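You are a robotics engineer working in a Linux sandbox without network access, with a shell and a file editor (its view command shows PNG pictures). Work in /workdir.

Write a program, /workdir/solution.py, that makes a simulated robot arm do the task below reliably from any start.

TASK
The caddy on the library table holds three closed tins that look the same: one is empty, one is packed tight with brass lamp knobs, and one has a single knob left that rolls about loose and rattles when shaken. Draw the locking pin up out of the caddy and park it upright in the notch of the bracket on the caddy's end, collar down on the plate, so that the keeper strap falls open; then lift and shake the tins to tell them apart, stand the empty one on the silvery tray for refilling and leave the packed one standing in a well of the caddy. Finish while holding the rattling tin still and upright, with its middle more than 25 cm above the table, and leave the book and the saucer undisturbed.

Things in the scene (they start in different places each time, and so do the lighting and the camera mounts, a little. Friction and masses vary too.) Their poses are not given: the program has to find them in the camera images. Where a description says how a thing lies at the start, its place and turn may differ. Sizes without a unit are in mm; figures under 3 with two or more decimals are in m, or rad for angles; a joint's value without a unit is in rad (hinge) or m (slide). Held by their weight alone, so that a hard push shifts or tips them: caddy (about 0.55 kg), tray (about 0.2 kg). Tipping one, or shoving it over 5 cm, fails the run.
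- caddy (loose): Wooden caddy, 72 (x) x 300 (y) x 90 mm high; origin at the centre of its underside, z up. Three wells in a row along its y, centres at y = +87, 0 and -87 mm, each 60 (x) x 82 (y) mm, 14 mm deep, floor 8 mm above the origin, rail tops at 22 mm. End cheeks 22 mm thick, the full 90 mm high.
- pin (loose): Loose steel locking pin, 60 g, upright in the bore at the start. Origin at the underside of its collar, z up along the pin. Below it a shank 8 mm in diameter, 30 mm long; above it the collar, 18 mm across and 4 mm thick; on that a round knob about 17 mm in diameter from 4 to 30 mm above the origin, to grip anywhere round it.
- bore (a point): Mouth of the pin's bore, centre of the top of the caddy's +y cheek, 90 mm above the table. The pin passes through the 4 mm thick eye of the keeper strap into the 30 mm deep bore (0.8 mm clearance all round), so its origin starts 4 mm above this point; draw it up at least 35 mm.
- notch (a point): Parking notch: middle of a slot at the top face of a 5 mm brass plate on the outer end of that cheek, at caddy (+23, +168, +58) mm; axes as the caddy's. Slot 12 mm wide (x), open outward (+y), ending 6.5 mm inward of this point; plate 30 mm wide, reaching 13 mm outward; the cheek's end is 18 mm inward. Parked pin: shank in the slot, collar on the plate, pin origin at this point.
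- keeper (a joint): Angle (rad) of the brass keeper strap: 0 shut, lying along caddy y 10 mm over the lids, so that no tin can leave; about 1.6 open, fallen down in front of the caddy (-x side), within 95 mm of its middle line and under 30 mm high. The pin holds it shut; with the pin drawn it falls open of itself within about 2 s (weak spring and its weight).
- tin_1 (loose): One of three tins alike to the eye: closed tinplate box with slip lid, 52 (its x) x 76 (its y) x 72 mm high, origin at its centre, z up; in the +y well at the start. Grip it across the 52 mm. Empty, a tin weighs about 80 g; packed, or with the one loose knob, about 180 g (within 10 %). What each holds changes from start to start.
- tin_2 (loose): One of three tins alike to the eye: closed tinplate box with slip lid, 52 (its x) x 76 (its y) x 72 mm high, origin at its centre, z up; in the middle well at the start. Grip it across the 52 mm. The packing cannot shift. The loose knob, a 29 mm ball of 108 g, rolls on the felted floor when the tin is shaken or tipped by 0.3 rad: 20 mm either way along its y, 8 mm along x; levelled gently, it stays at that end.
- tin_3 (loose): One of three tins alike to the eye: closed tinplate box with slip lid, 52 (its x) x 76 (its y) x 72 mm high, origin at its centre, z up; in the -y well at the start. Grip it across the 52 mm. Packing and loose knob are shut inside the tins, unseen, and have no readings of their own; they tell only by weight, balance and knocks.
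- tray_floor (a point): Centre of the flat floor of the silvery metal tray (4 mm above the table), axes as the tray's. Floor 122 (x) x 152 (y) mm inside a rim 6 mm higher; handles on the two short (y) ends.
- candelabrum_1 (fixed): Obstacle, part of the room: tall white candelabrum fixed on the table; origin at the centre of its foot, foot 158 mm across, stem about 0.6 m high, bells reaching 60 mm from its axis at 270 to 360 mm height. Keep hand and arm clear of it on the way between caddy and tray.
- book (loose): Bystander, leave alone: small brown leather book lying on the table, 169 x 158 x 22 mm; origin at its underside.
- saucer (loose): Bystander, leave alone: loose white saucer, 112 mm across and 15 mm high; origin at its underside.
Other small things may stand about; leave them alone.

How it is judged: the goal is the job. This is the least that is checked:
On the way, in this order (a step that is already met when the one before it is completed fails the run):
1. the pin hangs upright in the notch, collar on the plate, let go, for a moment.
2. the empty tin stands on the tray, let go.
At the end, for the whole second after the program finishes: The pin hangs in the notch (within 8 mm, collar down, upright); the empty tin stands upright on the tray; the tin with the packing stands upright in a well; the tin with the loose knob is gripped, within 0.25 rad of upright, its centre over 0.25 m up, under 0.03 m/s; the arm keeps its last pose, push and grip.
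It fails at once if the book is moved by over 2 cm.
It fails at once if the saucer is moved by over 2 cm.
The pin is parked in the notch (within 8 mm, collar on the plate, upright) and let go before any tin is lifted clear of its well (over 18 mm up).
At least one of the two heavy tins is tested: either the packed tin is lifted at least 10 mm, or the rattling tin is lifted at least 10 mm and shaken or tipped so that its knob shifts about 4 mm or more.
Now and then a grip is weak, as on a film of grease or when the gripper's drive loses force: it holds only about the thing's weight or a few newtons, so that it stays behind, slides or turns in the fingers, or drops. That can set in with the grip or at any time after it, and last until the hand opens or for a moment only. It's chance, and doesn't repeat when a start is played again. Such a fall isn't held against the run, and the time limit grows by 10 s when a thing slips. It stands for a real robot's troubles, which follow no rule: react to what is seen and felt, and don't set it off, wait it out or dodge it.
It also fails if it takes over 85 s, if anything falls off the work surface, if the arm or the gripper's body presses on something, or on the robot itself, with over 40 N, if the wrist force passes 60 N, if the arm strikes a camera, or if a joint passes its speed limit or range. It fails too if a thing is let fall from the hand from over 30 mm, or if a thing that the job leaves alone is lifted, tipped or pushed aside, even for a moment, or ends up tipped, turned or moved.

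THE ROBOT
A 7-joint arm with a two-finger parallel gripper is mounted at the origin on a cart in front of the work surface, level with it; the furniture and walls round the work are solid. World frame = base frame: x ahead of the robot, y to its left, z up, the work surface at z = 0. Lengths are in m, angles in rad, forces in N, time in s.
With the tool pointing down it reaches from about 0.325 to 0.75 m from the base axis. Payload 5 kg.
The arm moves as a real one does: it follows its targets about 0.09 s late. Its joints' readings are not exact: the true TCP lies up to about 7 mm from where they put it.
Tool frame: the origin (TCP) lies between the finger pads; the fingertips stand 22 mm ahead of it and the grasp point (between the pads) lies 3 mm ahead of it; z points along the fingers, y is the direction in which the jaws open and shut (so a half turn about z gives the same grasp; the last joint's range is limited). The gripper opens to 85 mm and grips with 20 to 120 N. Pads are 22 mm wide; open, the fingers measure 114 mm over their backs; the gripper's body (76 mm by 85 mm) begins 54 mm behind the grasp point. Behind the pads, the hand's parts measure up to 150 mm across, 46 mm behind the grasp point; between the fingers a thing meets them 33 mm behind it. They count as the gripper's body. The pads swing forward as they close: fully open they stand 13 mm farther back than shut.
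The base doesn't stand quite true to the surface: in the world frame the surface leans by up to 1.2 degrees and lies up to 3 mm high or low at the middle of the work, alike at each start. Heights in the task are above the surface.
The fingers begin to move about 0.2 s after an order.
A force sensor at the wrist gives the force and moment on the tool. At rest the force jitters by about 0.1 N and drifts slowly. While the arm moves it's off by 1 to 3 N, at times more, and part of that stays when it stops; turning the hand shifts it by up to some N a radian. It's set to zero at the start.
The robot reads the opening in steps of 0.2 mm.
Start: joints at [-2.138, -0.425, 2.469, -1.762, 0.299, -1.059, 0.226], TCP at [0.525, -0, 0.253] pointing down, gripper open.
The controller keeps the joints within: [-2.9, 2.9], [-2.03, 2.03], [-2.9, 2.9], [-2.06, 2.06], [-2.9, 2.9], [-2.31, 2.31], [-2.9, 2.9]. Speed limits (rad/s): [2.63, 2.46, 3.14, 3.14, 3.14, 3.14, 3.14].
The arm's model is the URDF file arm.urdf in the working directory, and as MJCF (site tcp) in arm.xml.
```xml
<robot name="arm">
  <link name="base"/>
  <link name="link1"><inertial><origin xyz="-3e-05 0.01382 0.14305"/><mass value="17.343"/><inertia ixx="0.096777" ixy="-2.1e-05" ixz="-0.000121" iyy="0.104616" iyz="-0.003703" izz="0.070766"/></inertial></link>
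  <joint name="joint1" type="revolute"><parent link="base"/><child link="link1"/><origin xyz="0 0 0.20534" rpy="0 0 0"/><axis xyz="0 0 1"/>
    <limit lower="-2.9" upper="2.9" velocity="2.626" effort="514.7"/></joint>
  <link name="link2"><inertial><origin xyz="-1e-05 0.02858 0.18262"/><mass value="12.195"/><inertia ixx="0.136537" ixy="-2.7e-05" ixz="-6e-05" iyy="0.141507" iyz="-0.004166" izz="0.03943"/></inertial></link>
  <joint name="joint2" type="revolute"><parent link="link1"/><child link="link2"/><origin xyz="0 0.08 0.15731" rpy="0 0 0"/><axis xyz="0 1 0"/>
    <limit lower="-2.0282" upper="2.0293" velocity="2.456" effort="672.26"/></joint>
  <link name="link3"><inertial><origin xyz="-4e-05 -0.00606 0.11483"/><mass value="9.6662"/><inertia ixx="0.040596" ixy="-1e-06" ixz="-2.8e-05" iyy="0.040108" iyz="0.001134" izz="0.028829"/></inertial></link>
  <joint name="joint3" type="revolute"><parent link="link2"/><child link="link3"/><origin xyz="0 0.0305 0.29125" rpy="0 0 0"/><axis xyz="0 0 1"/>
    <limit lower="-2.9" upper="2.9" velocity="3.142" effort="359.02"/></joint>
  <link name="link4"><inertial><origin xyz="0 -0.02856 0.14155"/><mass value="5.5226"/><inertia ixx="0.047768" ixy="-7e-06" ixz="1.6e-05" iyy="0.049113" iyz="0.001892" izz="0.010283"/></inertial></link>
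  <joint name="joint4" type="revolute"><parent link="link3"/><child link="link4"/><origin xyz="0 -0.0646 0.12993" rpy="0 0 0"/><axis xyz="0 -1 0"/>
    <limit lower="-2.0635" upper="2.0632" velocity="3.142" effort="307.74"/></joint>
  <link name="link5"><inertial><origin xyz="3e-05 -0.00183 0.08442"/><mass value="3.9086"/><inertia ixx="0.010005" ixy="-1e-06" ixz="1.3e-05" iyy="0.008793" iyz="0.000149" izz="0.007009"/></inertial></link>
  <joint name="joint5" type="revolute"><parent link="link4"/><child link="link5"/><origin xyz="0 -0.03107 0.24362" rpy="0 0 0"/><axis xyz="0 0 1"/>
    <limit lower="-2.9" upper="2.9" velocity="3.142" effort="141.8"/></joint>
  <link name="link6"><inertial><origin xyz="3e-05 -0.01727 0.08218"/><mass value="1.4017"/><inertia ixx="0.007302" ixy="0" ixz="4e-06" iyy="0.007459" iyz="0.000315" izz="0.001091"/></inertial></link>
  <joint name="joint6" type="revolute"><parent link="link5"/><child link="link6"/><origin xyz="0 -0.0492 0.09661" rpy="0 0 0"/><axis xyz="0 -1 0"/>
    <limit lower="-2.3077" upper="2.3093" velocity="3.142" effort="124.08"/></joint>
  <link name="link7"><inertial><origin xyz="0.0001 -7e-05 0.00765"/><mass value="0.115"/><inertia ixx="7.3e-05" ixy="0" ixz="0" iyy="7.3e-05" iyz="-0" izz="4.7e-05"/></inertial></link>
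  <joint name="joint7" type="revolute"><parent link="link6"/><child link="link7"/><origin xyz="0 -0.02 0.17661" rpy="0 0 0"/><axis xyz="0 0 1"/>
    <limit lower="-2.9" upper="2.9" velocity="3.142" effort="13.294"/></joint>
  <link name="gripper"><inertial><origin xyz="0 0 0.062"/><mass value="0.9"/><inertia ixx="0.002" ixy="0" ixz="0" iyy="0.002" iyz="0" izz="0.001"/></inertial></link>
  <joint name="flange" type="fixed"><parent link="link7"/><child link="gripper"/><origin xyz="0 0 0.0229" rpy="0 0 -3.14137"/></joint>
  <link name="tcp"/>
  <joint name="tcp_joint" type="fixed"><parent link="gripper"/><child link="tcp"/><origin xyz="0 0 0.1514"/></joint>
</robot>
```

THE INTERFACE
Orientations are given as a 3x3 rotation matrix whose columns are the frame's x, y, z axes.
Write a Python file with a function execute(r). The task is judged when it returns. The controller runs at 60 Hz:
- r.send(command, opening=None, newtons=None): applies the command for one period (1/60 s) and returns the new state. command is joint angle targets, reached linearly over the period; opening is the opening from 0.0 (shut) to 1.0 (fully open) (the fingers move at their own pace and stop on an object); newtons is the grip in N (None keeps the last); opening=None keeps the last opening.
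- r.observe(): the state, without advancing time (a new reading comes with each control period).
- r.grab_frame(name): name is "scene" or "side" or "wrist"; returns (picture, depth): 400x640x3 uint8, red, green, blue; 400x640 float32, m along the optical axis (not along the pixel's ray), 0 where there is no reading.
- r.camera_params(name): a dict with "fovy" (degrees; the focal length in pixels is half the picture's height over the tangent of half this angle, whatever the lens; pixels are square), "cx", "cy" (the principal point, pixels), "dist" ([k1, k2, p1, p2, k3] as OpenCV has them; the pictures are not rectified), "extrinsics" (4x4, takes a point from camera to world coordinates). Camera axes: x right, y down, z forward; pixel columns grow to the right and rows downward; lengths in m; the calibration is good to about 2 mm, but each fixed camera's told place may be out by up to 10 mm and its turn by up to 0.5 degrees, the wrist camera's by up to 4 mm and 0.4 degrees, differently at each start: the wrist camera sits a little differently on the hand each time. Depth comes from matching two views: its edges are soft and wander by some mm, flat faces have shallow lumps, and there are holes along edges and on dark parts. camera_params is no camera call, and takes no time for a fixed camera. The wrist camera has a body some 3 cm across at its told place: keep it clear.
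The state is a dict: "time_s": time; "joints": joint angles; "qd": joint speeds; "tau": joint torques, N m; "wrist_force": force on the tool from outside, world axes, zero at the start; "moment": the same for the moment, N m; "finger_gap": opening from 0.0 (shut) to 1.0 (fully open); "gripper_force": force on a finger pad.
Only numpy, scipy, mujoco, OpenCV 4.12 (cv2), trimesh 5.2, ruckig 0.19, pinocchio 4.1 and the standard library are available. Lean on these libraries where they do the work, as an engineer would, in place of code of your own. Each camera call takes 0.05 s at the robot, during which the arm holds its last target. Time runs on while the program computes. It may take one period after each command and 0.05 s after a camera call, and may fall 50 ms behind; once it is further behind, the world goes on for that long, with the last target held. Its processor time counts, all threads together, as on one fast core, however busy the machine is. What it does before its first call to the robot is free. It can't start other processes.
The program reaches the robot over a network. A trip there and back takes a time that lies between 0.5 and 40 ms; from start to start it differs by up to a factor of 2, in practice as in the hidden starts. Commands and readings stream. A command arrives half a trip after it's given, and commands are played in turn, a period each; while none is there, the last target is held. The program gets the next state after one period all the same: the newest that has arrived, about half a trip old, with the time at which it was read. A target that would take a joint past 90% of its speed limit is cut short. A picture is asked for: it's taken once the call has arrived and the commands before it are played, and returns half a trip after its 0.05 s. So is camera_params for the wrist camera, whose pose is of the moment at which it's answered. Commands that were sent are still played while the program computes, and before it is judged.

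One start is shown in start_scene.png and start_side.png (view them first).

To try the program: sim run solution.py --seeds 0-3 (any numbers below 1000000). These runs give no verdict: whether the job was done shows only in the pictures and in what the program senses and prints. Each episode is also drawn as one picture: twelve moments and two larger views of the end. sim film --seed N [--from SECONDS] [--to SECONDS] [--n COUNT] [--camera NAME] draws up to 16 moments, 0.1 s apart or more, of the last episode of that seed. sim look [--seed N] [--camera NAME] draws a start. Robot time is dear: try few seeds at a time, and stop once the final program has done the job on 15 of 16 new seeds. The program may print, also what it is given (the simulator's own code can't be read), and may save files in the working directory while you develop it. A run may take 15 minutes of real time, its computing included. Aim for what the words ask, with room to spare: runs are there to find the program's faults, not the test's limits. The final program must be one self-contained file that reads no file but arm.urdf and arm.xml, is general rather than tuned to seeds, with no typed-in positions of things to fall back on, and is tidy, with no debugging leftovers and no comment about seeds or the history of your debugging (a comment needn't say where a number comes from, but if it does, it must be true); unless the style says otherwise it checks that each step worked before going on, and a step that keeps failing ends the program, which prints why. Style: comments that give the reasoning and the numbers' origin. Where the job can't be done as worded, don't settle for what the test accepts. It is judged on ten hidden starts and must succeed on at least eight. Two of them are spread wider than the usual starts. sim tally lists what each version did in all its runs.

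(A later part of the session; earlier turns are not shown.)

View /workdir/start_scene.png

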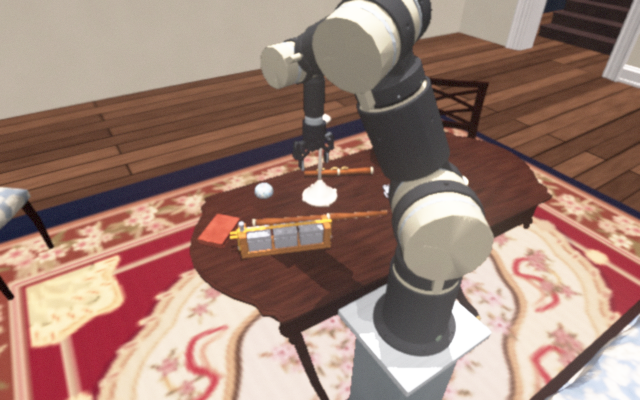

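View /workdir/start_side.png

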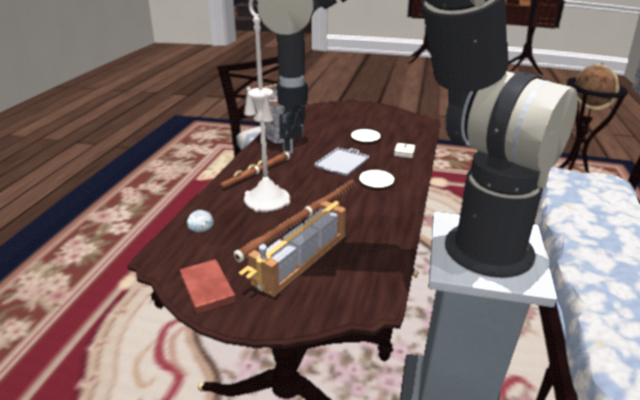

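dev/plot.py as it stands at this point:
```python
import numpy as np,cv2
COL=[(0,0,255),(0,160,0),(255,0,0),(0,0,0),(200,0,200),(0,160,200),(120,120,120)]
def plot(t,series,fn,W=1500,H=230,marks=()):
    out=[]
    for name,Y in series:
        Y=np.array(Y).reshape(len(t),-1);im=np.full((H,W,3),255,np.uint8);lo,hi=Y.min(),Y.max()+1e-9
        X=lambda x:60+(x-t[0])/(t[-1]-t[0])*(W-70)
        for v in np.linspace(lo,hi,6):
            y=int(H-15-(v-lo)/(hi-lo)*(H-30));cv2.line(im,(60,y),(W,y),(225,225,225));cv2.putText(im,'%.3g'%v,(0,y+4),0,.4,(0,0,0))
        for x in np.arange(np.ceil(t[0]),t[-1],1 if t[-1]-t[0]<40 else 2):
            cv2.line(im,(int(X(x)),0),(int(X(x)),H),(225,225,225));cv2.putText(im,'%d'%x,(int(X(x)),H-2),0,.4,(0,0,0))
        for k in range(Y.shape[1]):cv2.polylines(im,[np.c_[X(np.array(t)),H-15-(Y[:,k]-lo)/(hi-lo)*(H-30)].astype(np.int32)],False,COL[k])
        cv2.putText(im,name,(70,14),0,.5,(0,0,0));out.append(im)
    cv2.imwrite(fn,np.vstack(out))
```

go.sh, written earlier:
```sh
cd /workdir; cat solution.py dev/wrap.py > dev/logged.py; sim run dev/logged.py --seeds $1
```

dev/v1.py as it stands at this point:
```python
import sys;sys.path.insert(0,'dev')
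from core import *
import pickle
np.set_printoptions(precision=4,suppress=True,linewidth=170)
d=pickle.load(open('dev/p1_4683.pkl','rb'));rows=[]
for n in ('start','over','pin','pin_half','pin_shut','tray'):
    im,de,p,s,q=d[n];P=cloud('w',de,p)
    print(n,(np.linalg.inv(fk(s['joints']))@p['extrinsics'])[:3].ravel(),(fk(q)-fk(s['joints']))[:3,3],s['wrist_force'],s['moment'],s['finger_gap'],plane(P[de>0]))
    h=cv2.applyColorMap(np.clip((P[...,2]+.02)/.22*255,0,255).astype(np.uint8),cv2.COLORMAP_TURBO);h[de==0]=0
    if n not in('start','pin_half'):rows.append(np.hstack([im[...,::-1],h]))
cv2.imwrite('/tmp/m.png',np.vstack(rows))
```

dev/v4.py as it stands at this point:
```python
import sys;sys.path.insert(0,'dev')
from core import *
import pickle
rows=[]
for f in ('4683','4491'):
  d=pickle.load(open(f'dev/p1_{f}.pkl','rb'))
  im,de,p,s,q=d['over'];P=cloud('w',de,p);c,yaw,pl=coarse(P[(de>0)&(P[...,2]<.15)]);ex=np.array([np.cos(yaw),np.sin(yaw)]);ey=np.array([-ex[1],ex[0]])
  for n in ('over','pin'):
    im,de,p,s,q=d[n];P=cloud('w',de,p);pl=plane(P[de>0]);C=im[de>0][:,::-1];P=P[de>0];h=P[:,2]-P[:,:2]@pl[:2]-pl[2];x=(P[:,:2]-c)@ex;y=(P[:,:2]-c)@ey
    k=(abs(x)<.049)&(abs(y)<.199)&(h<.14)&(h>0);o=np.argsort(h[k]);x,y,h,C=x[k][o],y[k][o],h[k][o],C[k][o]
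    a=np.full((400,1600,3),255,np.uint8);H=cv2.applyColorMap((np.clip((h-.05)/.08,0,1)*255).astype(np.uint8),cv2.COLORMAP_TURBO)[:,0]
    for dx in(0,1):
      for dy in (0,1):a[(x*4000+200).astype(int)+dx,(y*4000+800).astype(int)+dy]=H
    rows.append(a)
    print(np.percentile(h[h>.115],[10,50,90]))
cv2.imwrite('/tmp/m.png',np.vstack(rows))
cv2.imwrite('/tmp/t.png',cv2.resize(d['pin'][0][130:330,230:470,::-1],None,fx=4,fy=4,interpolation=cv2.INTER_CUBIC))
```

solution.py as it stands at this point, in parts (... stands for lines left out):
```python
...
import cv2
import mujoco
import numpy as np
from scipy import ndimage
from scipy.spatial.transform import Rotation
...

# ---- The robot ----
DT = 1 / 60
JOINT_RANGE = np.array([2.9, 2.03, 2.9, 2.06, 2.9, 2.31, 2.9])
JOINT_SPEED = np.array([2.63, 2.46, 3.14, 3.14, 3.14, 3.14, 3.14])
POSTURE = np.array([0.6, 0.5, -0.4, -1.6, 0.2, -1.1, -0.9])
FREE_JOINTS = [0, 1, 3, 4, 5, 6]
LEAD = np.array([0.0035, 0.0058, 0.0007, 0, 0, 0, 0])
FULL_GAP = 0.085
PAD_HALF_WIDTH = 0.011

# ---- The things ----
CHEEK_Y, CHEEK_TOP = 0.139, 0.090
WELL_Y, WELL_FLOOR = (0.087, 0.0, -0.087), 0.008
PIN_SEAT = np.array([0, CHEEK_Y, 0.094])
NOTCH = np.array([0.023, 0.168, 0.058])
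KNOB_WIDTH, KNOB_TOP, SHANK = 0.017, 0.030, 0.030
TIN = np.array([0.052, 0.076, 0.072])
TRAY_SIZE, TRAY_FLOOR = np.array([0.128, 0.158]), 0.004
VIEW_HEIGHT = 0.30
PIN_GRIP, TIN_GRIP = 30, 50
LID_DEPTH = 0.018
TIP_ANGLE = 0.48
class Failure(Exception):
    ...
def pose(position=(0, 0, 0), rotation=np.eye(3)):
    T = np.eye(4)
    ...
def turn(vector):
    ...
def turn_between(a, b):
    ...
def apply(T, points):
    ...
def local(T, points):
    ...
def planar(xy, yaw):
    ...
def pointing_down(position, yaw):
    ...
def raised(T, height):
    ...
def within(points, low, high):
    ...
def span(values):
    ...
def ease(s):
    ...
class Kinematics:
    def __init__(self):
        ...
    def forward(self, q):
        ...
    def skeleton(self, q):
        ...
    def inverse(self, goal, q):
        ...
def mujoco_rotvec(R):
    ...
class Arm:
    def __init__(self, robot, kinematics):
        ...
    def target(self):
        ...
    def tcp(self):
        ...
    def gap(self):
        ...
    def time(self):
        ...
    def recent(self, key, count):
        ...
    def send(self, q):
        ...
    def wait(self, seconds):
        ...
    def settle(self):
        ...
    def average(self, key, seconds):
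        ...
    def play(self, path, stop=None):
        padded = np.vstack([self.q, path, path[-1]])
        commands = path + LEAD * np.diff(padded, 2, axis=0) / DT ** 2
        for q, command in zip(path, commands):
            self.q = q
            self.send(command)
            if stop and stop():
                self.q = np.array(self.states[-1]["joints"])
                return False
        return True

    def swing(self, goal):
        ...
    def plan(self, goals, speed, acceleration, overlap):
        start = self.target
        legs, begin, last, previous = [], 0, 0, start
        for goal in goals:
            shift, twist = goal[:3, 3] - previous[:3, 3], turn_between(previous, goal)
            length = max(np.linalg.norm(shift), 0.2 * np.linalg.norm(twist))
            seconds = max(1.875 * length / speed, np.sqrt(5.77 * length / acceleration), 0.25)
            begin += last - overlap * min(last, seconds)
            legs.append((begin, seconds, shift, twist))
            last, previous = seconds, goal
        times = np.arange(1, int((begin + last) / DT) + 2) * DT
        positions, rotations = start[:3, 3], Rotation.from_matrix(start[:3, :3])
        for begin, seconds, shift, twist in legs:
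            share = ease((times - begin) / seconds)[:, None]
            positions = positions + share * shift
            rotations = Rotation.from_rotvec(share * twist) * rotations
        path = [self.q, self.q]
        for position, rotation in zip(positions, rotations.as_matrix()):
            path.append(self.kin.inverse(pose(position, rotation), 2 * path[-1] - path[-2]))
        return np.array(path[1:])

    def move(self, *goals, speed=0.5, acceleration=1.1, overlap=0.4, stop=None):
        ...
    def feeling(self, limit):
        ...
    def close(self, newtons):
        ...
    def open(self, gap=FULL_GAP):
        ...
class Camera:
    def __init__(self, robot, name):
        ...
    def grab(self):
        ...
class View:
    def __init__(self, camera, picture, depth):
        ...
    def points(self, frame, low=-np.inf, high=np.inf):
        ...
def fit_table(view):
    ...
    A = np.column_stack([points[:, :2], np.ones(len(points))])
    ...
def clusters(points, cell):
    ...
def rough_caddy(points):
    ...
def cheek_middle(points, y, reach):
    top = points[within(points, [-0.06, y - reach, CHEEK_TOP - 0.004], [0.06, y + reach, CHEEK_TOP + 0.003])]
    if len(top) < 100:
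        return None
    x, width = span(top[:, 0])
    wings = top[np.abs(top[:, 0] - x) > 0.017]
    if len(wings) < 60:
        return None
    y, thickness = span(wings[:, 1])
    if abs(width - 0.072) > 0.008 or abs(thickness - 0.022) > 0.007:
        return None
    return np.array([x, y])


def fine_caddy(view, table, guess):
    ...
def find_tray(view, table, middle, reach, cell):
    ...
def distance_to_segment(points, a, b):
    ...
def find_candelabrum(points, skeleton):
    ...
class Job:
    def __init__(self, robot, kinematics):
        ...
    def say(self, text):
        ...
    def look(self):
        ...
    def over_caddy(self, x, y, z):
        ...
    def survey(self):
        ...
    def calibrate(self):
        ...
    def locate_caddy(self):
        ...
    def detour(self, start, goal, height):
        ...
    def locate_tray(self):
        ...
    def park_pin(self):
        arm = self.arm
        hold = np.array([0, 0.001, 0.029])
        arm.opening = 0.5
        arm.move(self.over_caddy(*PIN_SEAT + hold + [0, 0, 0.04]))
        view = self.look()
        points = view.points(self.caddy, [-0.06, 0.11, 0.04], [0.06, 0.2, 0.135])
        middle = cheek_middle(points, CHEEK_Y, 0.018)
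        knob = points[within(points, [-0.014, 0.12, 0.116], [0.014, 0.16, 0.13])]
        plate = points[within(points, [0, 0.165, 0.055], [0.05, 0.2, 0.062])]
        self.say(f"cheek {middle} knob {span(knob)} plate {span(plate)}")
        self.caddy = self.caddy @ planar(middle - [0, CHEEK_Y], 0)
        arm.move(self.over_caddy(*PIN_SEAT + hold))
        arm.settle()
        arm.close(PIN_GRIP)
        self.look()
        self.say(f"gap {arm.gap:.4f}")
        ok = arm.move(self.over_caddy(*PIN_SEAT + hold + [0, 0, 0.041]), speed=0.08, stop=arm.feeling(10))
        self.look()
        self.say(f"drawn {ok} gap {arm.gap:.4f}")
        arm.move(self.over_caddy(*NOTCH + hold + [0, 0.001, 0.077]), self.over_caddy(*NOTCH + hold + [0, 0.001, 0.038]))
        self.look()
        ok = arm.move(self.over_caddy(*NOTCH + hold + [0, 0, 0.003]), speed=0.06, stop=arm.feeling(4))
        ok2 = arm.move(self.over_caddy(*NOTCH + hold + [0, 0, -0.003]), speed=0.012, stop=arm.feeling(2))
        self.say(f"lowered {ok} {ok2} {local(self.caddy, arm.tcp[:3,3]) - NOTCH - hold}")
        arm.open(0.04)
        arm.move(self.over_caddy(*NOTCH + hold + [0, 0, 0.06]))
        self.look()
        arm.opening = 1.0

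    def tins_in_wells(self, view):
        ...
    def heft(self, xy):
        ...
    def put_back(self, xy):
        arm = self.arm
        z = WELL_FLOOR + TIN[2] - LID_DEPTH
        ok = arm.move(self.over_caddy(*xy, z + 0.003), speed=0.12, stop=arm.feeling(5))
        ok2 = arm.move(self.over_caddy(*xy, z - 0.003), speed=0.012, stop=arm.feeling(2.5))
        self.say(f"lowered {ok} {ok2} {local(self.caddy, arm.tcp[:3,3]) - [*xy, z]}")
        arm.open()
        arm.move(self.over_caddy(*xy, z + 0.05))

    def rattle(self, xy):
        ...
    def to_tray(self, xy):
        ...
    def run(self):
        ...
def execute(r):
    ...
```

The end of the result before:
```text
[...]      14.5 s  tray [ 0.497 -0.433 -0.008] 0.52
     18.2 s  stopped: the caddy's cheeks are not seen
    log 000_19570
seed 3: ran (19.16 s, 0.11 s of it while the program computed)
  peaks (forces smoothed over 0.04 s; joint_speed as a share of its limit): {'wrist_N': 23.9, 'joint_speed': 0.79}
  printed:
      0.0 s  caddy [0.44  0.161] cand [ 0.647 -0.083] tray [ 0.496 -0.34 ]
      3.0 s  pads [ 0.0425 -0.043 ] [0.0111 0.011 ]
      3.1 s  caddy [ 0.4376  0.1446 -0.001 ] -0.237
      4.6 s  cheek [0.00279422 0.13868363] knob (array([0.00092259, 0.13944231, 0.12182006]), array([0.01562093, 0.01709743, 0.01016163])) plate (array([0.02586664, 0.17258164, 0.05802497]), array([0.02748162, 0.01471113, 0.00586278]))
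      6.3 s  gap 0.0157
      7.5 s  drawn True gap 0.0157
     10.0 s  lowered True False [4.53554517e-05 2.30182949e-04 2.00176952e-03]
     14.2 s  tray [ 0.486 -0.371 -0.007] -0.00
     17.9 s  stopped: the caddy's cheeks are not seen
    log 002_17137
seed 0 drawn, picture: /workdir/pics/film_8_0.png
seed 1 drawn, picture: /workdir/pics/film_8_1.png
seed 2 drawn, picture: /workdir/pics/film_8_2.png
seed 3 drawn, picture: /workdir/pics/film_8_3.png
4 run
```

```bash
cd /workdir; cat > dev/show.py <<'E'
import sys,glob,pickle;sys.path[:0]=['.','dev']
from solution import *
from plot import plot
def load(tag): return pickle.load(open(sorted(glob.glob(f'dev/logs/{tag}*'))[-1],'rb'))
def sheet(d,idx=None,fn='/tmp/m.png',cols=3):
    F=[(i,f) for i,f in enumerate(d['frames']) if f[0]=='wrist' and (idx is None or i in idx)]
    ims=[]
    for i,(n,(im,de),s) in F:
        a=im[...,::-1].copy();cv2.putText(a,'%d %.1f'%(i,s['time_s']),(5,20),0,.7,(0,255,255),2);ims.append(a)
    while len(ims)%cols:ims.append(ims[0]*0)
    cv2.imwrite(fn,np.vstack([np.hstack(ims[i:i+cols]) for i in range(0,len(ims),cols)]))
def curves(d,a=0,b=200,fn='/tmp/t.png'):
    K=Kinematics();L=[l for l in d['log'] if a<=l[1]['time_s']<=b];t=[l[1]['time_s'] for l in L]
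    P=np.array([K.forward(l[1]['joints'])[:3,3] for l in L])
    plot(t,[('z',P[:,2]),('xy',P[:,:2]-P[:,:2].mean(0)),('F',[np.clip(l[1]['wrist_force'],-6,6) for l in L]),('M',[np.clip(l[1]['moment'],-.15,.15) for l in L]),('gap',[l[1]['finger_gap']*85 for l in L]),('grip',[l[1]['gripper_force'] for l in L])],fn,H=200)
def view(d,i):
    class R:
        def camera_params(s,n):return d['params'][n]
        def grab_frame(s,n):return d['frames'][i][1]
    K=Kinematics();n,f,s=d['frames'][i];c=Camera(R(),n);tcp=K.forward(s['joints'])
    if n=='wrist':c.pose=tcp@np.linalg.inv(K.forward(d['log'][0][1]['joints']))@c.pose
    return c.grab(),tcp
if __name__=='__main__':
    d=load(sys.argv[1]);a,b=map(float,sys.argv[2:4]) if len(sys.argv)>2 else (0,200)
    sheet(d,[i for i,f in enumerate(d['frames']) if a<=f[2]['time_s']<=b]);curves(d,a,b)
E
python dev/show.py 003 3 16.8
```

View /tmp/m.png

View /tmp/t.png

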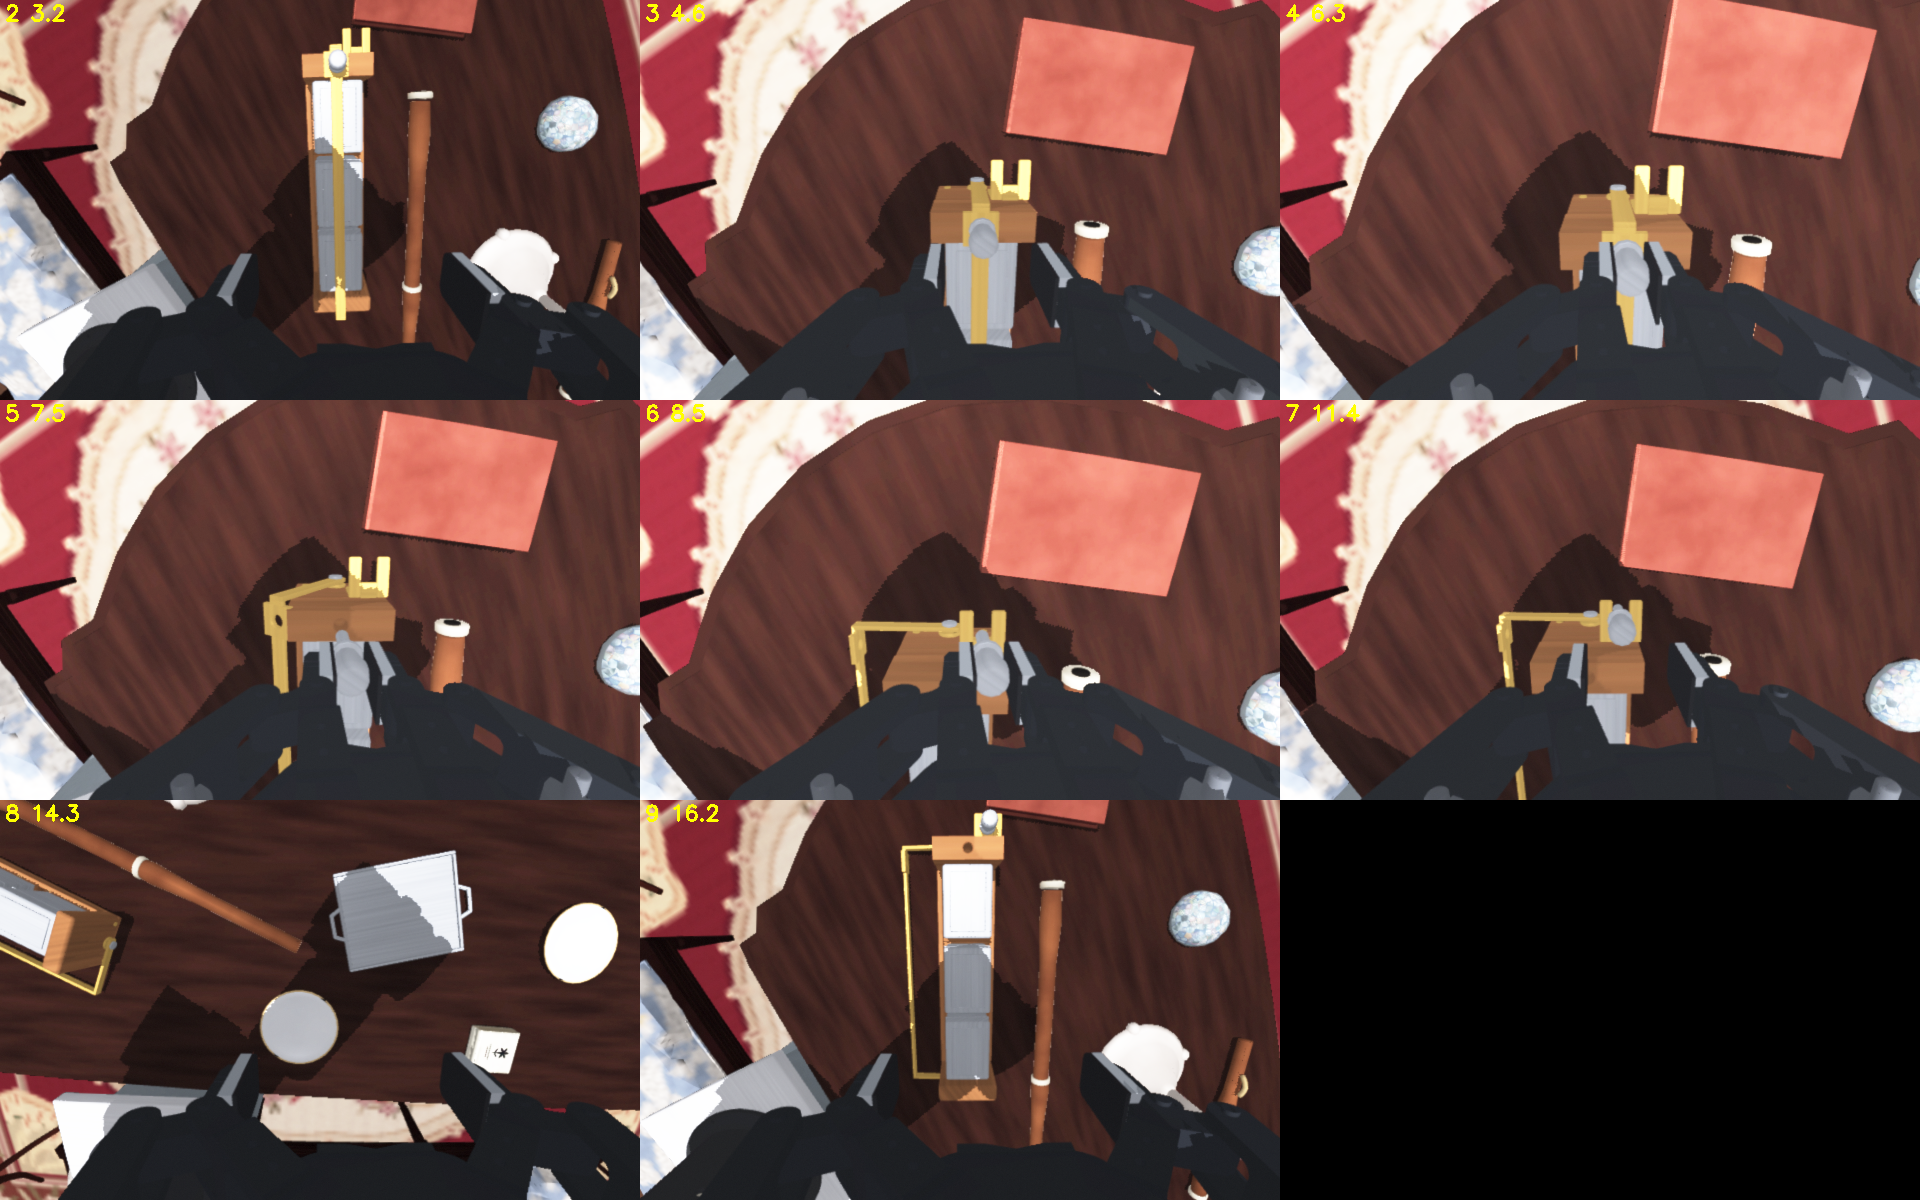

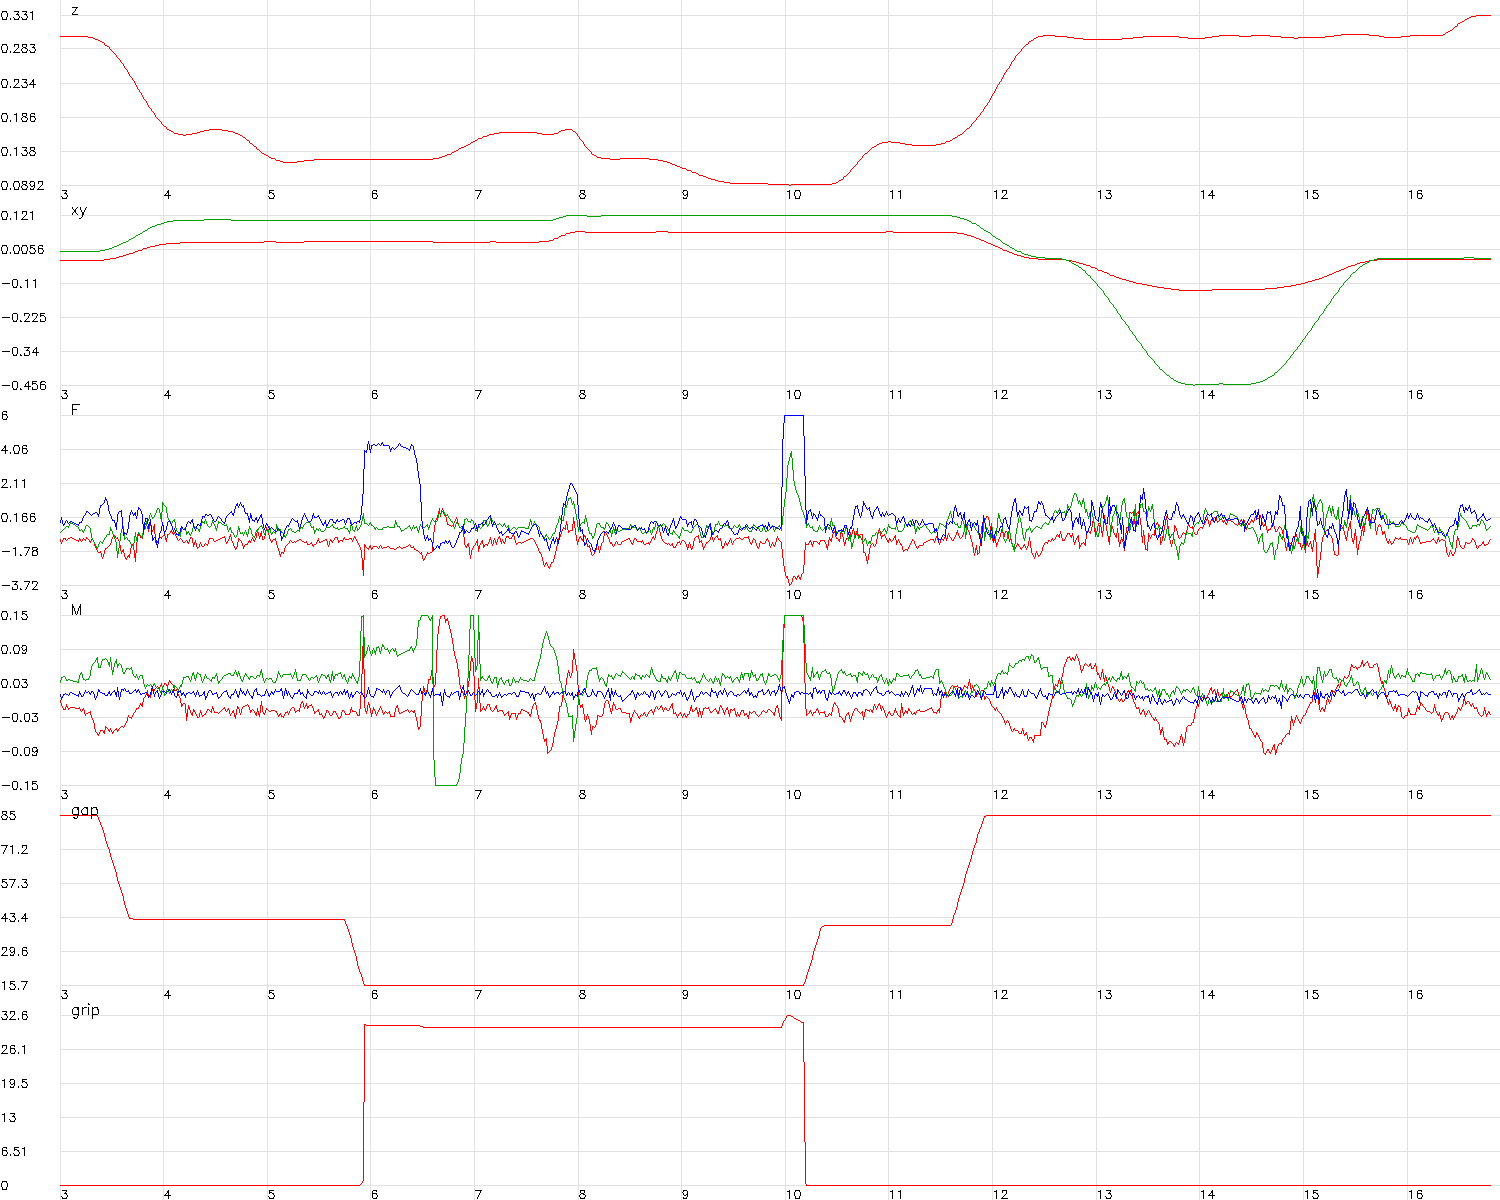

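```bash
cd /workdir; cat > dev/v5.py <<'E'
import sys;sys.path[:0]=['.','dev']
from show import *
d=load('003')
v,tcp=view(d,2);t=fit_table(v);C=fine_caddy(v,t,planar([.47,.16],-.44))
rows=[]
for i in (2,9):
    v,tcp=view(d,i);t=fit_table(v);print(t[:3,2:].T)
    P=v.points(C,[-.049,-.199,0],[.049,.199,.14]);P=P[np.argsort(P[:,2])];x,y,h=P.T
    a=np.full((400,1600,3),255,np.uint8);H=cv2.applyColorMap((np.clip((h-.07)/.03,0,1)*255).astype(np.uint8),cv2.COLORMAP_TURBO)[:,0]
    for dx in range(3):
      for dy in range(3):a[(x*4000+200).astype(int)+dx,(y*4000+800).astype(int)+dy]=H
    rows.append(a)
    for y in (.139,-.139):
        top=P[within(P,[-.06,y-.04,.086],[.06,y+.04,.093])];print(len(top),span(top))
cv2.imwrite('/tmp/m.png',np.vstack(rows))
# dynamics
from scipy import signal,optimize
S=[]
for tag in ('000','001','002','003'):
    L=load(tag)['log'];tt=np.array([l[1]['time_s'] for l in L]);g=np.arange(tt[0],tt[-1],DT)
    k=np.searchsorted(tt,g+1e-4,'right')-1
    S.append((np.array([l[0] for l in L])[k],np.array([np.interp(g,tt,np.array([l[1]['joints'] for l in L])[:,j]) for j in range(7)]).T))
for j in (0,1,2,3):
    def sim(p,u):
        b,a=signal.bilinear([p[3]/1e3,p[4],1],[p[2]/1e4,p[1]/1e2,p[0],1],60);y=signal.lfilter(b,a,u-u[0])+u[0];return np.interp(np.arange(len(u))-p[5],np.arange(len(u)),y)
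    o=optimize.least_squares(lambda p:np.concatenate([sim(p,u[:,j])-y[:,j] for u,y in S[3:]])*1e3,[.15,1,3,1,.1,1.5],loss='soft_l1')
    print(j,o.x.round(3),np.std(o.fun),np.roots([o.x[2]/1e4,o.x[1]/1e2,o.x[0],1]))
u,y=S[3];t=np.arange(len(u))*DT;ref=u.copy()
plot(t[150:720],[('u,y j2',np.c_[u[150:720,1],y[150:720,1]]),('err',np.clip((y[5:]-u[:-5])[145:715,:4]*1e3,-20,20))],'/tmp/t.png',H=400)
E
python dev/v5.py
```

View /tmp/m.png

View /tmp/t.png

```text
[[ 1.06045324e-03 -7.04035540e-03  9.99974654e-01]
 [ 0.00000000e+00  0.00000000e+00 -9.31940806e-04]]
1235 (array([-0.00015679,  0.12605849,  0.08972002]), array([0.07022601, 0.04671132, 0.00637065]))
791 (array([-4.35374677e-06, -1.27668540e-01,  8.95489782e-02]), array([0.0654408 , 0.04904604, 0.00685331]))
[[ 1.35464420e-03 -6.85929024e-03  9.99975557e-01]
 [ 0.00000000e+00  0.00000000e+00 -9.66459021e-04]]
1737 (array([-0.00156647,  0.14779612,  0.08872822]), array([0.06884214, 0.04337681, 0.00491483]))
721 (array([-0.00066228, -0.13846153,  0.08858806]), array([0.06613421, 0.0197858 , 0.00483317]))
0 [ 0.208  3.004  6.851 26.856  0.204  4.646] 1.79421068030284 [-36.64821375+0.j         -3.60070621+5.1830865j  -3.60070621-5.1830865j]
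1 [ 0.177  2.047 12.313 14.373  0.158  3.435] 2.445154772134578 [-10.34994902+0.j          -3.13846297+8.28357616j
  -3.13846297-8.28357616j]
2 [ 0.386  2.88  13.031  2.7    0.313  0.466] 0.3090636061768491 [-9.41282875+12.08170137j -9.41282875-12.08170137j
 -3.27144082 +0.j        ]
3 [0.132 0.539 1.468 0.666 0.086 1.891] 1.2031919497963042 [-12.85180611+21.29385615j -12.85180611-21.29385615j
 -11.01371941 +0.j        ]
/workdir/dev/v5.py:26: RuntimeWarning: overflow encountered in multiply
  o=optimize.least_squares(lambda p:np.concatenate([sim(p,u[:,j])-y[:,j] for u,y in S[3:]])*1e3,[.15,1,3,1,.1,1.5],loss='soft_l1')
scipy/optimize/_lsq/least_squares.py:235: RuntimeWarning: overflow encountered in square
  z = (f / f_scale) ** 2
```

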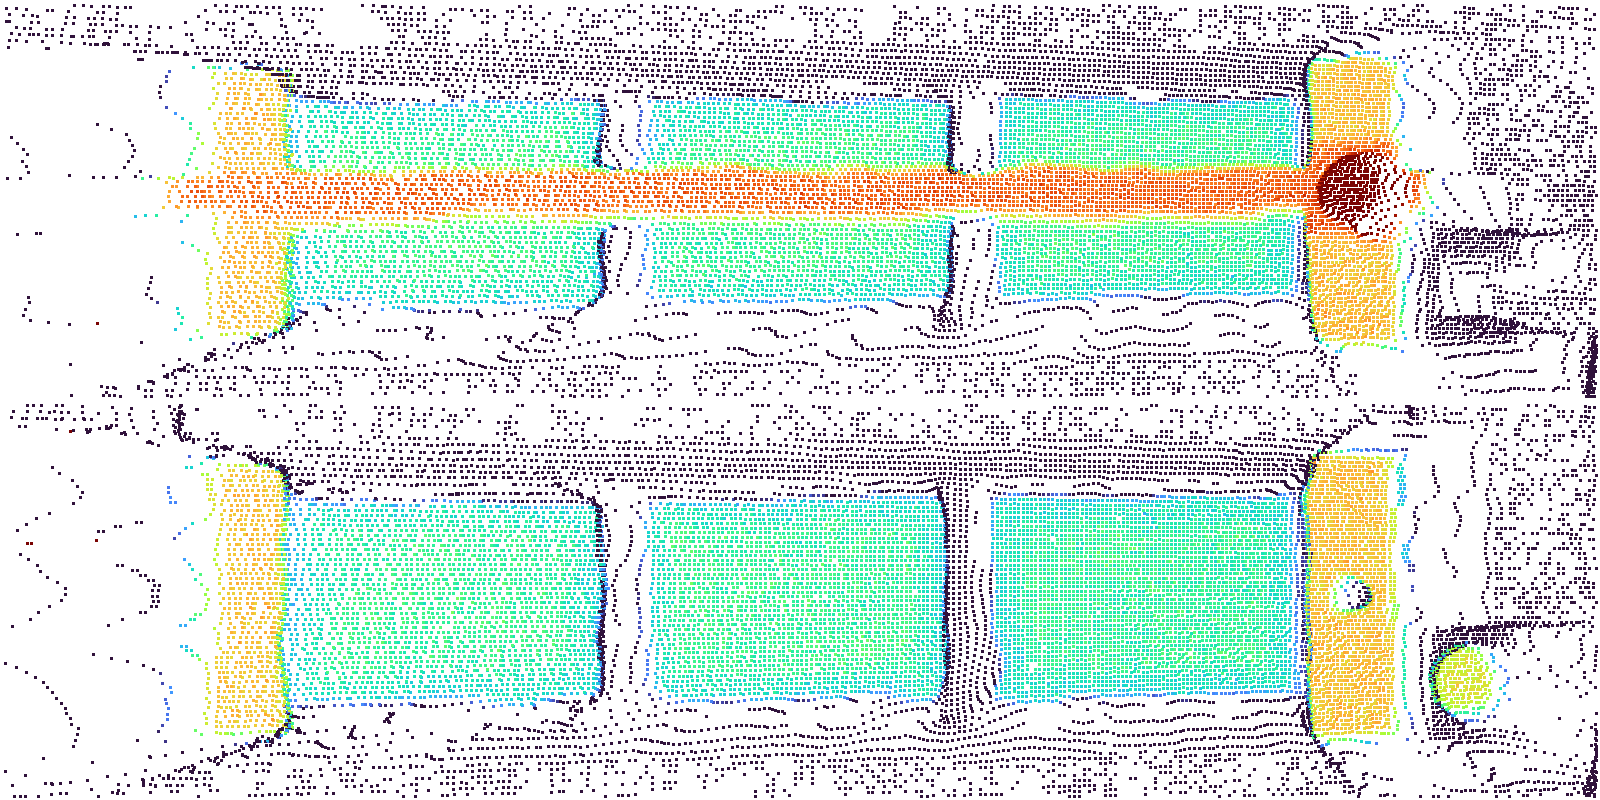

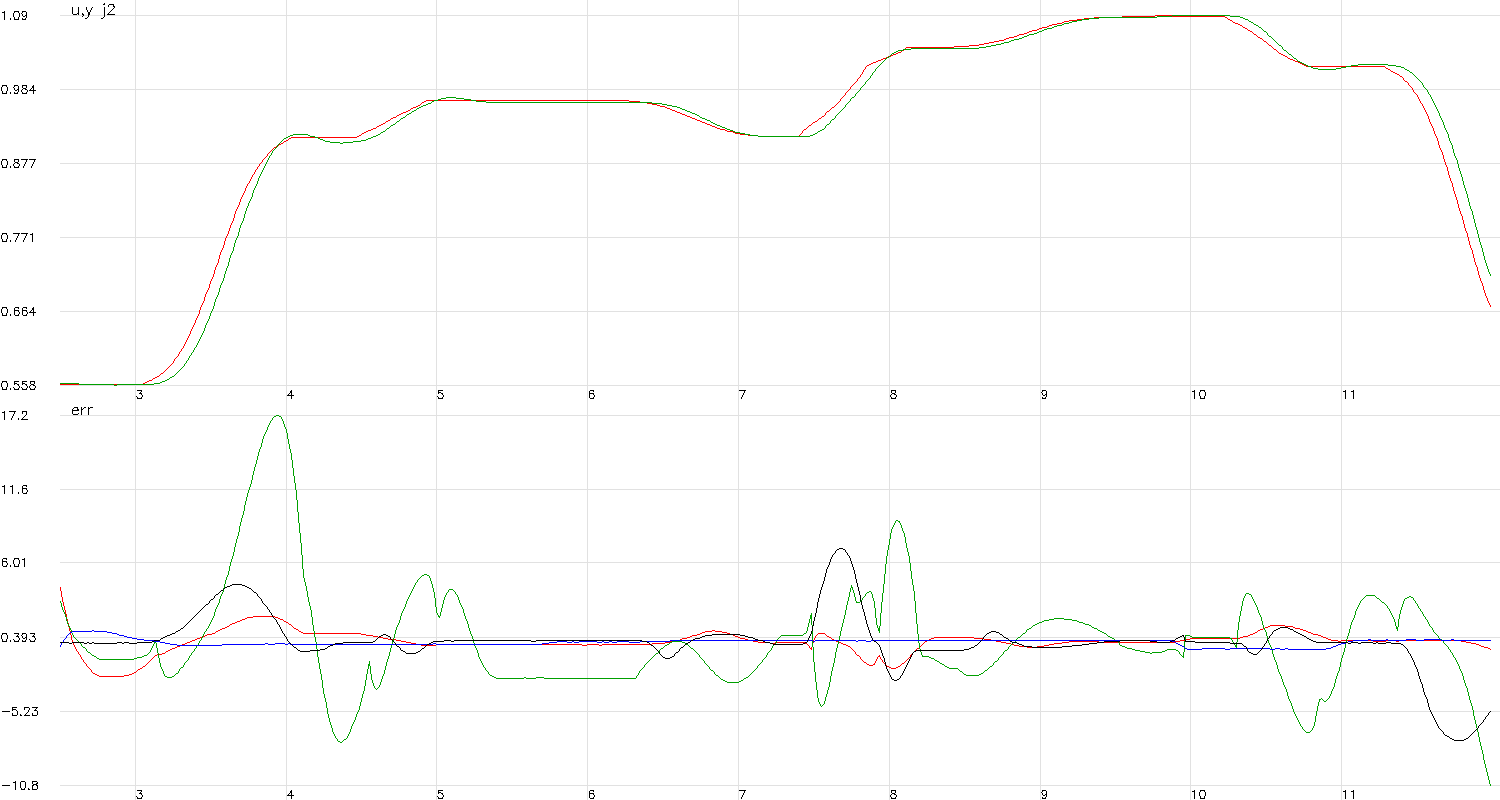

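```bash
cd /workdir; cat > dev/v6.py <<'E'
import sys;sys.path[:0]=['.','dev']
from show import *
from scipy import signal,optimize
S=[]
for L in [load(t)['log'] for t in('000','001','002','003')]+[pickle.load(open(f,'rb'))['log'] for f in glob.glob('dev/p1_*.pkl')]:
    tt=np.array([l[1]['time_s'] for l in L]);g=np.arange(tt[0],tt[-1],DT)
    k=np.searchsorted(tt,g+1e-4,'right')-1
    S.append((np.array([l[0] for l in L])[k],np.array([np.interp(g,tt,np.array([l[1]['joints'] for l in L])[:,j]) for j in range(7)]).T))
for j in (0,1,2,3):
  for u,y in S[2:6]:
    def sim(p,u):
        b,a=signal.bilinear([p[2],1],np.convolve([p[1]/1e2,p[0],1],[abs(p[3]),1]),60);y=signal.lfilter(b,a,u-u[0])+u[0];return np.interp(np.arange(len(u))-p[4],np.arange(len(u)),y)
    o=optimize.least_squares(lambda p:(sim(p,u[:,j])-y[:,j])*1e3,[.1,1,.1,.03,3],loss='soft_l1',bounds=([0.01,0.001,0,0.001,0],[1,9,1,1,9]))
    print(j,o.x.round(3),np.std(o.fun).round(2),np.roots([o.x[1]/1e2,o.x[0],1]).round(1))
E
python dev/v6.py
```

```text
0 [0.075 0.697 0.313 0.319 0.   ] 2.05 [-5.4+10.7j -5.4-10.7j]
0 [0.077 0.675 0.346 0.35  0.   ] 1.8 [-5.7+10.8j -5.7-10.8j]
0 [0.072 0.627 0.333 0.337 0.369] 1.39 [-5.7+11.3j -5.7-11.3j]
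0 [0.034 0.373 0.133 0.136 2.663] 1.87 [-4.5+15.7j -4.5-15.7j]
1 [0.055 0.903 0.237 0.258 0.   ] 2.33 [-3.+10.1j -3.-10.1j]
1 [0.056 0.919 0.226 0.247 0.   ] 2.47 [-3.+10.j -3.-10.j]
1 [0.068 0.916 0.201 0.213 0.   ] 2.26 [-3.7+9.8j -3.7-9.8j]
1 [0.062 0.935 0.261 0.278 0.   ] 1.84 [-3.3+9.8j -3.3-9.8j]
2 [0.073 0.332 0.041 0.039 0.579] 0.33 [-10.9+13.5j -10.9-13.5j]
2 [0.08  0.415 0.368 0.369 0.   ] 0.31 [-9.6+12.2j -9.6-12.2j]
2 [0.086 0.283 0.064 0.029 1.746] 0.4 [-15.2+11.j -15.2-11.j]
2 [0.092 0.307 0.067 0.028 1.717] 0.41 [-14.9+10.1j -14.9-10.1j]
3 [1.66e-01 9.70e-02 1.58e-01 3.00e-03 4.00e+00] 0.97 [-165.4   -6.2]
3 [1.    0.836 0.993 0.011 3.528] 1.19 [-118.6   -1. ]
3 [0.015 0.017 0.162 0.164 3.858] 1.39 [-44.+62.3j -44.-62.3j]
3 [0.312 0.13  0.306 0.004 4.   ] 0.75 [-237.2   -3.3]
```

```bash
cd /workdir; python - <<'E'
s=open('solution.py').read()
s=s.replace("LEAD = np.array([0.0035, 0.0058, 0.0007, 0, 0, 0, 0])","SERVO_LAG = 0.06\nSERVO_INERTIA = np.array([0.0062, 0.0090, 0.0022, 0.0015, 0.001, 0.001, 0.001])")
s=s.replace("commands = path + LEAD * np.diff(padded, 2, axis=0) / DT ** 2","commands = (path + SERVO_LAG * (padded[2:] - padded[:-2]) / (2 * DT)\n                    + SERVO_INERTIA * np.diff(padded, 2, axis=0) / DT ** 2)")
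s=s.replace("np.sqrt(5.77 * length / acceleration), 0.25)","np.sqrt(5.77 * length / acceleration), 0.4)")
s=s.replace("""    x, width = span(top[:, 0])
    wings""","""    top = top[np.abs(top[:, 1] - np.median(top[:, 1])) < 0.018]
    x, width = span(top[:, 0])
    wings""")
s=s.replace("abs(width - 0.072) > 0.008","abs(width - 0.069) > 0.010")
s=s.replace("speed=0.012","speed=0.009")
open('solution.py','w').write(s)
E
bash dev/go.sh 0-3
```

```text
seed 0: ran (51.23 s, 0.23 s of it while the program computed)
  peaks (forces smoothed over 0.04 s; joint_speed as a share of its limit): {'wrist_N': 51.42, 'joint_speed': 0.8}
  printed:
      0.0 s  caddy [0.47  0.162] cand [ 0.647 -0.08 ] tray [ 0.456 -0.356]
      2.8 s  pads [ 0.0436 -0.0418] [0.009  0.0088]
      3.0 s  caddy [ 4.711e-01  1.431e-01 -4.000e-04] -0.440
      4.2 s  cheek [0.00315836 0.13892797] knob (array([0.00081306, 0.13916474, 0.12142886]), array([0.0159703 , 0.01634881, 0.00996568])) plate (array([0.02585121, 0.17253751, 0.05800409]), array([0.02850031, 0.01457742, 0.00508291]))
      5.6 s  gap 0.0159
      6.7 s  drawn True gap 0.0155
      8.6 s  lowered False False [0.0001787  0.00027885 0.00514137]
     12.5 s  tray [ 0.452 -0.378 -0.007] 0.26
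     14.6 s  caddy [ 4.709e-01  1.430e-01 -4.000e-04] -0.435
     14.6 s  lid [ 0.00025688 -0.00080189  0.08034328] [0.04866658 0.07467763 0.00523421]
     14.6 s  lid [1.77819021e-04 9.56287235e-05 8.04308051e-02] [0.04907005 0.07325256 0.00518879]
     14.6 s  lid [ 9.03058797e-05 -1.25459686e-04  8.02308396e-02] [0.04874766 0.07642934 0.00514766]
     19.2 s  weight 1.95 gap 0.0512
     20.2 s  lowered True False [-8.11793767e-05  4.97849504e-05  2.16850845e-04]
     25.2 s  weight 1.93 gap 0.0512
     26.3 s  lowered True False [-2.29024649e-05 -2.79889894e-05  2.32222444e-04]
     31.2 s  weight 0.85 gap 0.0512
     35.3 s  lowered True False [ 5.51102549e-05 -7.75332038e-06  1.72771426e-03]
     42.6 s  weight 1.80 gap 0.0510
     48.5 s  moments [-0.0147 -0.0557] 0.0410
    log 004_17197
seed 1: ran (57.98 s, 0.17 s of it while the program computed)
  peaks (forces smoothed over 0.04 s; joint_speed as a share of its limit): {'wrist_N': 28.6, 'joint_speed': 0.79}
  printed:
      0.0 s  caddy [0.449 0.233] cand [ 0.646 -0.092] tray [ 0.488 -0.396]
      2.9 s  pads [ 0.0397 -0.046 ] [0.0093 0.0091]
      3.1 s  caddy [ 0.4511  0.2223 -0.0016] -0.155
      4.3 s  cheek [0.00328815 0.13869499] knob (array([0.00113165, 0.13997174, 0.12186835]), array([0.01528142, 0.01676271, 0.01083693])) plate (array([0.02620432, 0.17269741, 0.05838013]), array([0.02837676, 0.01540522, 0.00543548]))
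      5.7 s  gap 0.0167
      6.9 s  drawn True gap 0.0000
     10.3 s  lowered True True [ 3.64477522e-05  4.61722771e-05 -2.87441128e-03]
     14.4 s  tray [ 0.484 -0.421 -0.008] -0.13
     16.6 s  caddy [ 0.4506  0.2222 -0.0017] -0.160
     16.6 s  lid [0.00013451 0.00044014 0.08061298] [0.04969653 0.07638102 0.00578484]
     16.6 s  lid [ 7.45766126e-04 -9.77297127e-05  8.06698948e-02] [0.05084338 0.07466695 0.00552766]
     16.6 s  lid [ 0.00065677 -0.00017721  0.08060574] [0.04975404 0.07757262 0.00595251]
     21.1 s  weight 8.09 gap 0.0512
     21.4 s  lowered False False [1.16441287e-04 2.94626893e-05 8.24963885e-03]
     26.4 s  weight 10.44 gap 0.0512
     26.6 s  lowered False False [-0.0001927  -0.00014337  0.00885452]
     31.6 s  weight 6.90 gap 0.0512
     31.9 s  lowered False False [-0.00064207 -0.00011139  0.00775144]
     37.2 s  weight 8.00 gap 0.0512
     43.2 s  moments [0.8509 0.8549] -0.0040
     44.3 s  lowered False False [-0.00016636 -0.00077347  0.03929363]
     49.4 s  weight 10.38 gap 0.0512
     55.3 s  moments [ 0.0205 -0.0841] 0.1046
    log 007_18948
seed 2: ran (54.4 s, 0.12 s of it while the program computed)
  peaks (forces smoothed over 0.04 s; joint_speed as a share of its limit): {'wrist_N': 53.01, 'joint_speed': 0.79}
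  printed:
      0.0 s  caddy [0.461 0.211] cand [ 0.662 -0.079] tray [ 0.504 -0.396]
      2.8 s  pads [ 0.0429 -0.0426] [0.0078 0.0079]
      3.0 s  caddy [ 0.4477  0.187  -0.0024] -0.310
      4.2 s  cheek [0.00184999 0.13868736] knob (array([-8.43265746e-05,  1.39584576e-01,  1.21580061e-01]), array([0.01631132, 0.01634409, 0.01033684])) plate (array([0.02453305, 0.17262048, 0.0582578 ]), array([0.02847506, 0.01543165, 0.00471669]))
      5.6 s  gap 0.0157
      6.9 s  drawn True gap 0.0157
      9.6 s  lowered True False [ 3.88344264e-05 -5.23345408e-05  2.22336351e-04]
     13.5 s  tray [ 0.497 -0.433 -0.008] 0.52
     15.7 s  caddy [ 0.4481  0.1867 -0.0026] -0.311
     15.7 s  lid [-0.00070136 -0.00038556  0.08056495] [0.04910793 0.07345412 0.00538625]
     15.7 s  lid [-0.00048082  0.0005395   0.08046812] [0.0492571  0.07424696 0.00520591]
     15.7 s  lid [-0.00018496 -0.0003624   0.08022697] [0.04913147 0.07677548 0.00538316]
     20.3 s  weight 1.06 gap 0.0512
     25.1 s  lowered True False [-8.08697331e-05 -6.55694693e-05 -4.68818011e-04]
     32.4 s  weight 1.98 gap 0.0512
     38.4 s  moments [-0.0072 -0.005 ] -0.0022
     40.8 s  lowered True False [-3.41929484e-05 -4.75076798e-05  1.06736423e-04]
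     45.7 s  weight 2.00 gap 0.0512
     51.7 s  moments [ 0.0119 -0.0291] 0.0410
    log 005_19570
seed 3: ran (59.23 s, 0.15 s of it while the program computed)
  peaks (forces smoothed over 0.04 s; joint_speed as a share of its limit): {'wrist_N': 46.37, 'joint_speed': 0.79}
  printed:
      0.0 s  caddy [0.44  0.161] cand [ 0.647 -0.083] tray [ 0.496 -0.34 ]
      2.8 s  pads [ 0.0425 -0.0428] [0.0111 0.011 ]
      3.0 s  caddy [ 0.4379  0.1444 -0.001 ] -0.235
      4.2 s  cheek [0.00274031 0.13843077] knob (array([0.00073006, 0.13972675, 0.12167989]), array([0.01562206, 0.01716544, 0.01058313])) plate (array([0.02559643, 0.17254178, 0.05825336]), array([0.02771292, 0.01497123, 0.00502515]))
      5.6 s  gap 0.0157
      6.8 s  drawn True gap 0.0157
      9.5 s  lowered True False [ 4.02613594e-05 -5.49621733e-05  3.78458862e-04]
     13.3 s  tray [ 0.486 -0.371 -0.007] -0.00
     15.1 s  caddy [ 0.4374  0.1442 -0.0011] -0.235
     15.1 s  lid [-3.09590250e-05  1.98516354e-04  8.04826617e-02] [0.04933351 0.07493052 0.00522329]
     15.1 s  lid [0.00017721 0.00032329 0.0805218 ] [0.04904487 0.07267047 0.00525115]
     15.1 s  lid [ 4.09345143e-04 -7.06593990e-05  8.02161741e-02] [0.04941501 0.07632015 0.00544477]
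     19.6 s  weight 1.97 gap 0.0512
     20.7 s  lowered True False [-9.72265881e-05  6.43120579e-05  1.84006524e-04]
     25.7 s  weight 0.94 gap 0.0512
     30.0 s  lowered True False [-7.64701810e-05 -3.66413182e-05  1.01743898e-03]
     37.2 s  weight 1.88 gap 0.0512
     43.2 s  moments [-0.0036 -0.0013] -0.0023
     45.4 s  lowered True False [6.74029619e-05 1.29149702e-04 2.64387684e-03]
     50.5 s  weight 1.84 gap 0.0512
     56.5 s  moments [ 0.0213 -0.0242] 0.0455
    log 006_17137
seed 0 drawn, picture: /workdir/pics/film_12_0.png
seed 1 drawn, picture: /workdir/pics/film_12_1.png
seed 2 drawn, picture: /workdir/pics/film_12_2.png
seed 3 drawn, picture: /workdir/pics/film_12_3.png
4 run
```

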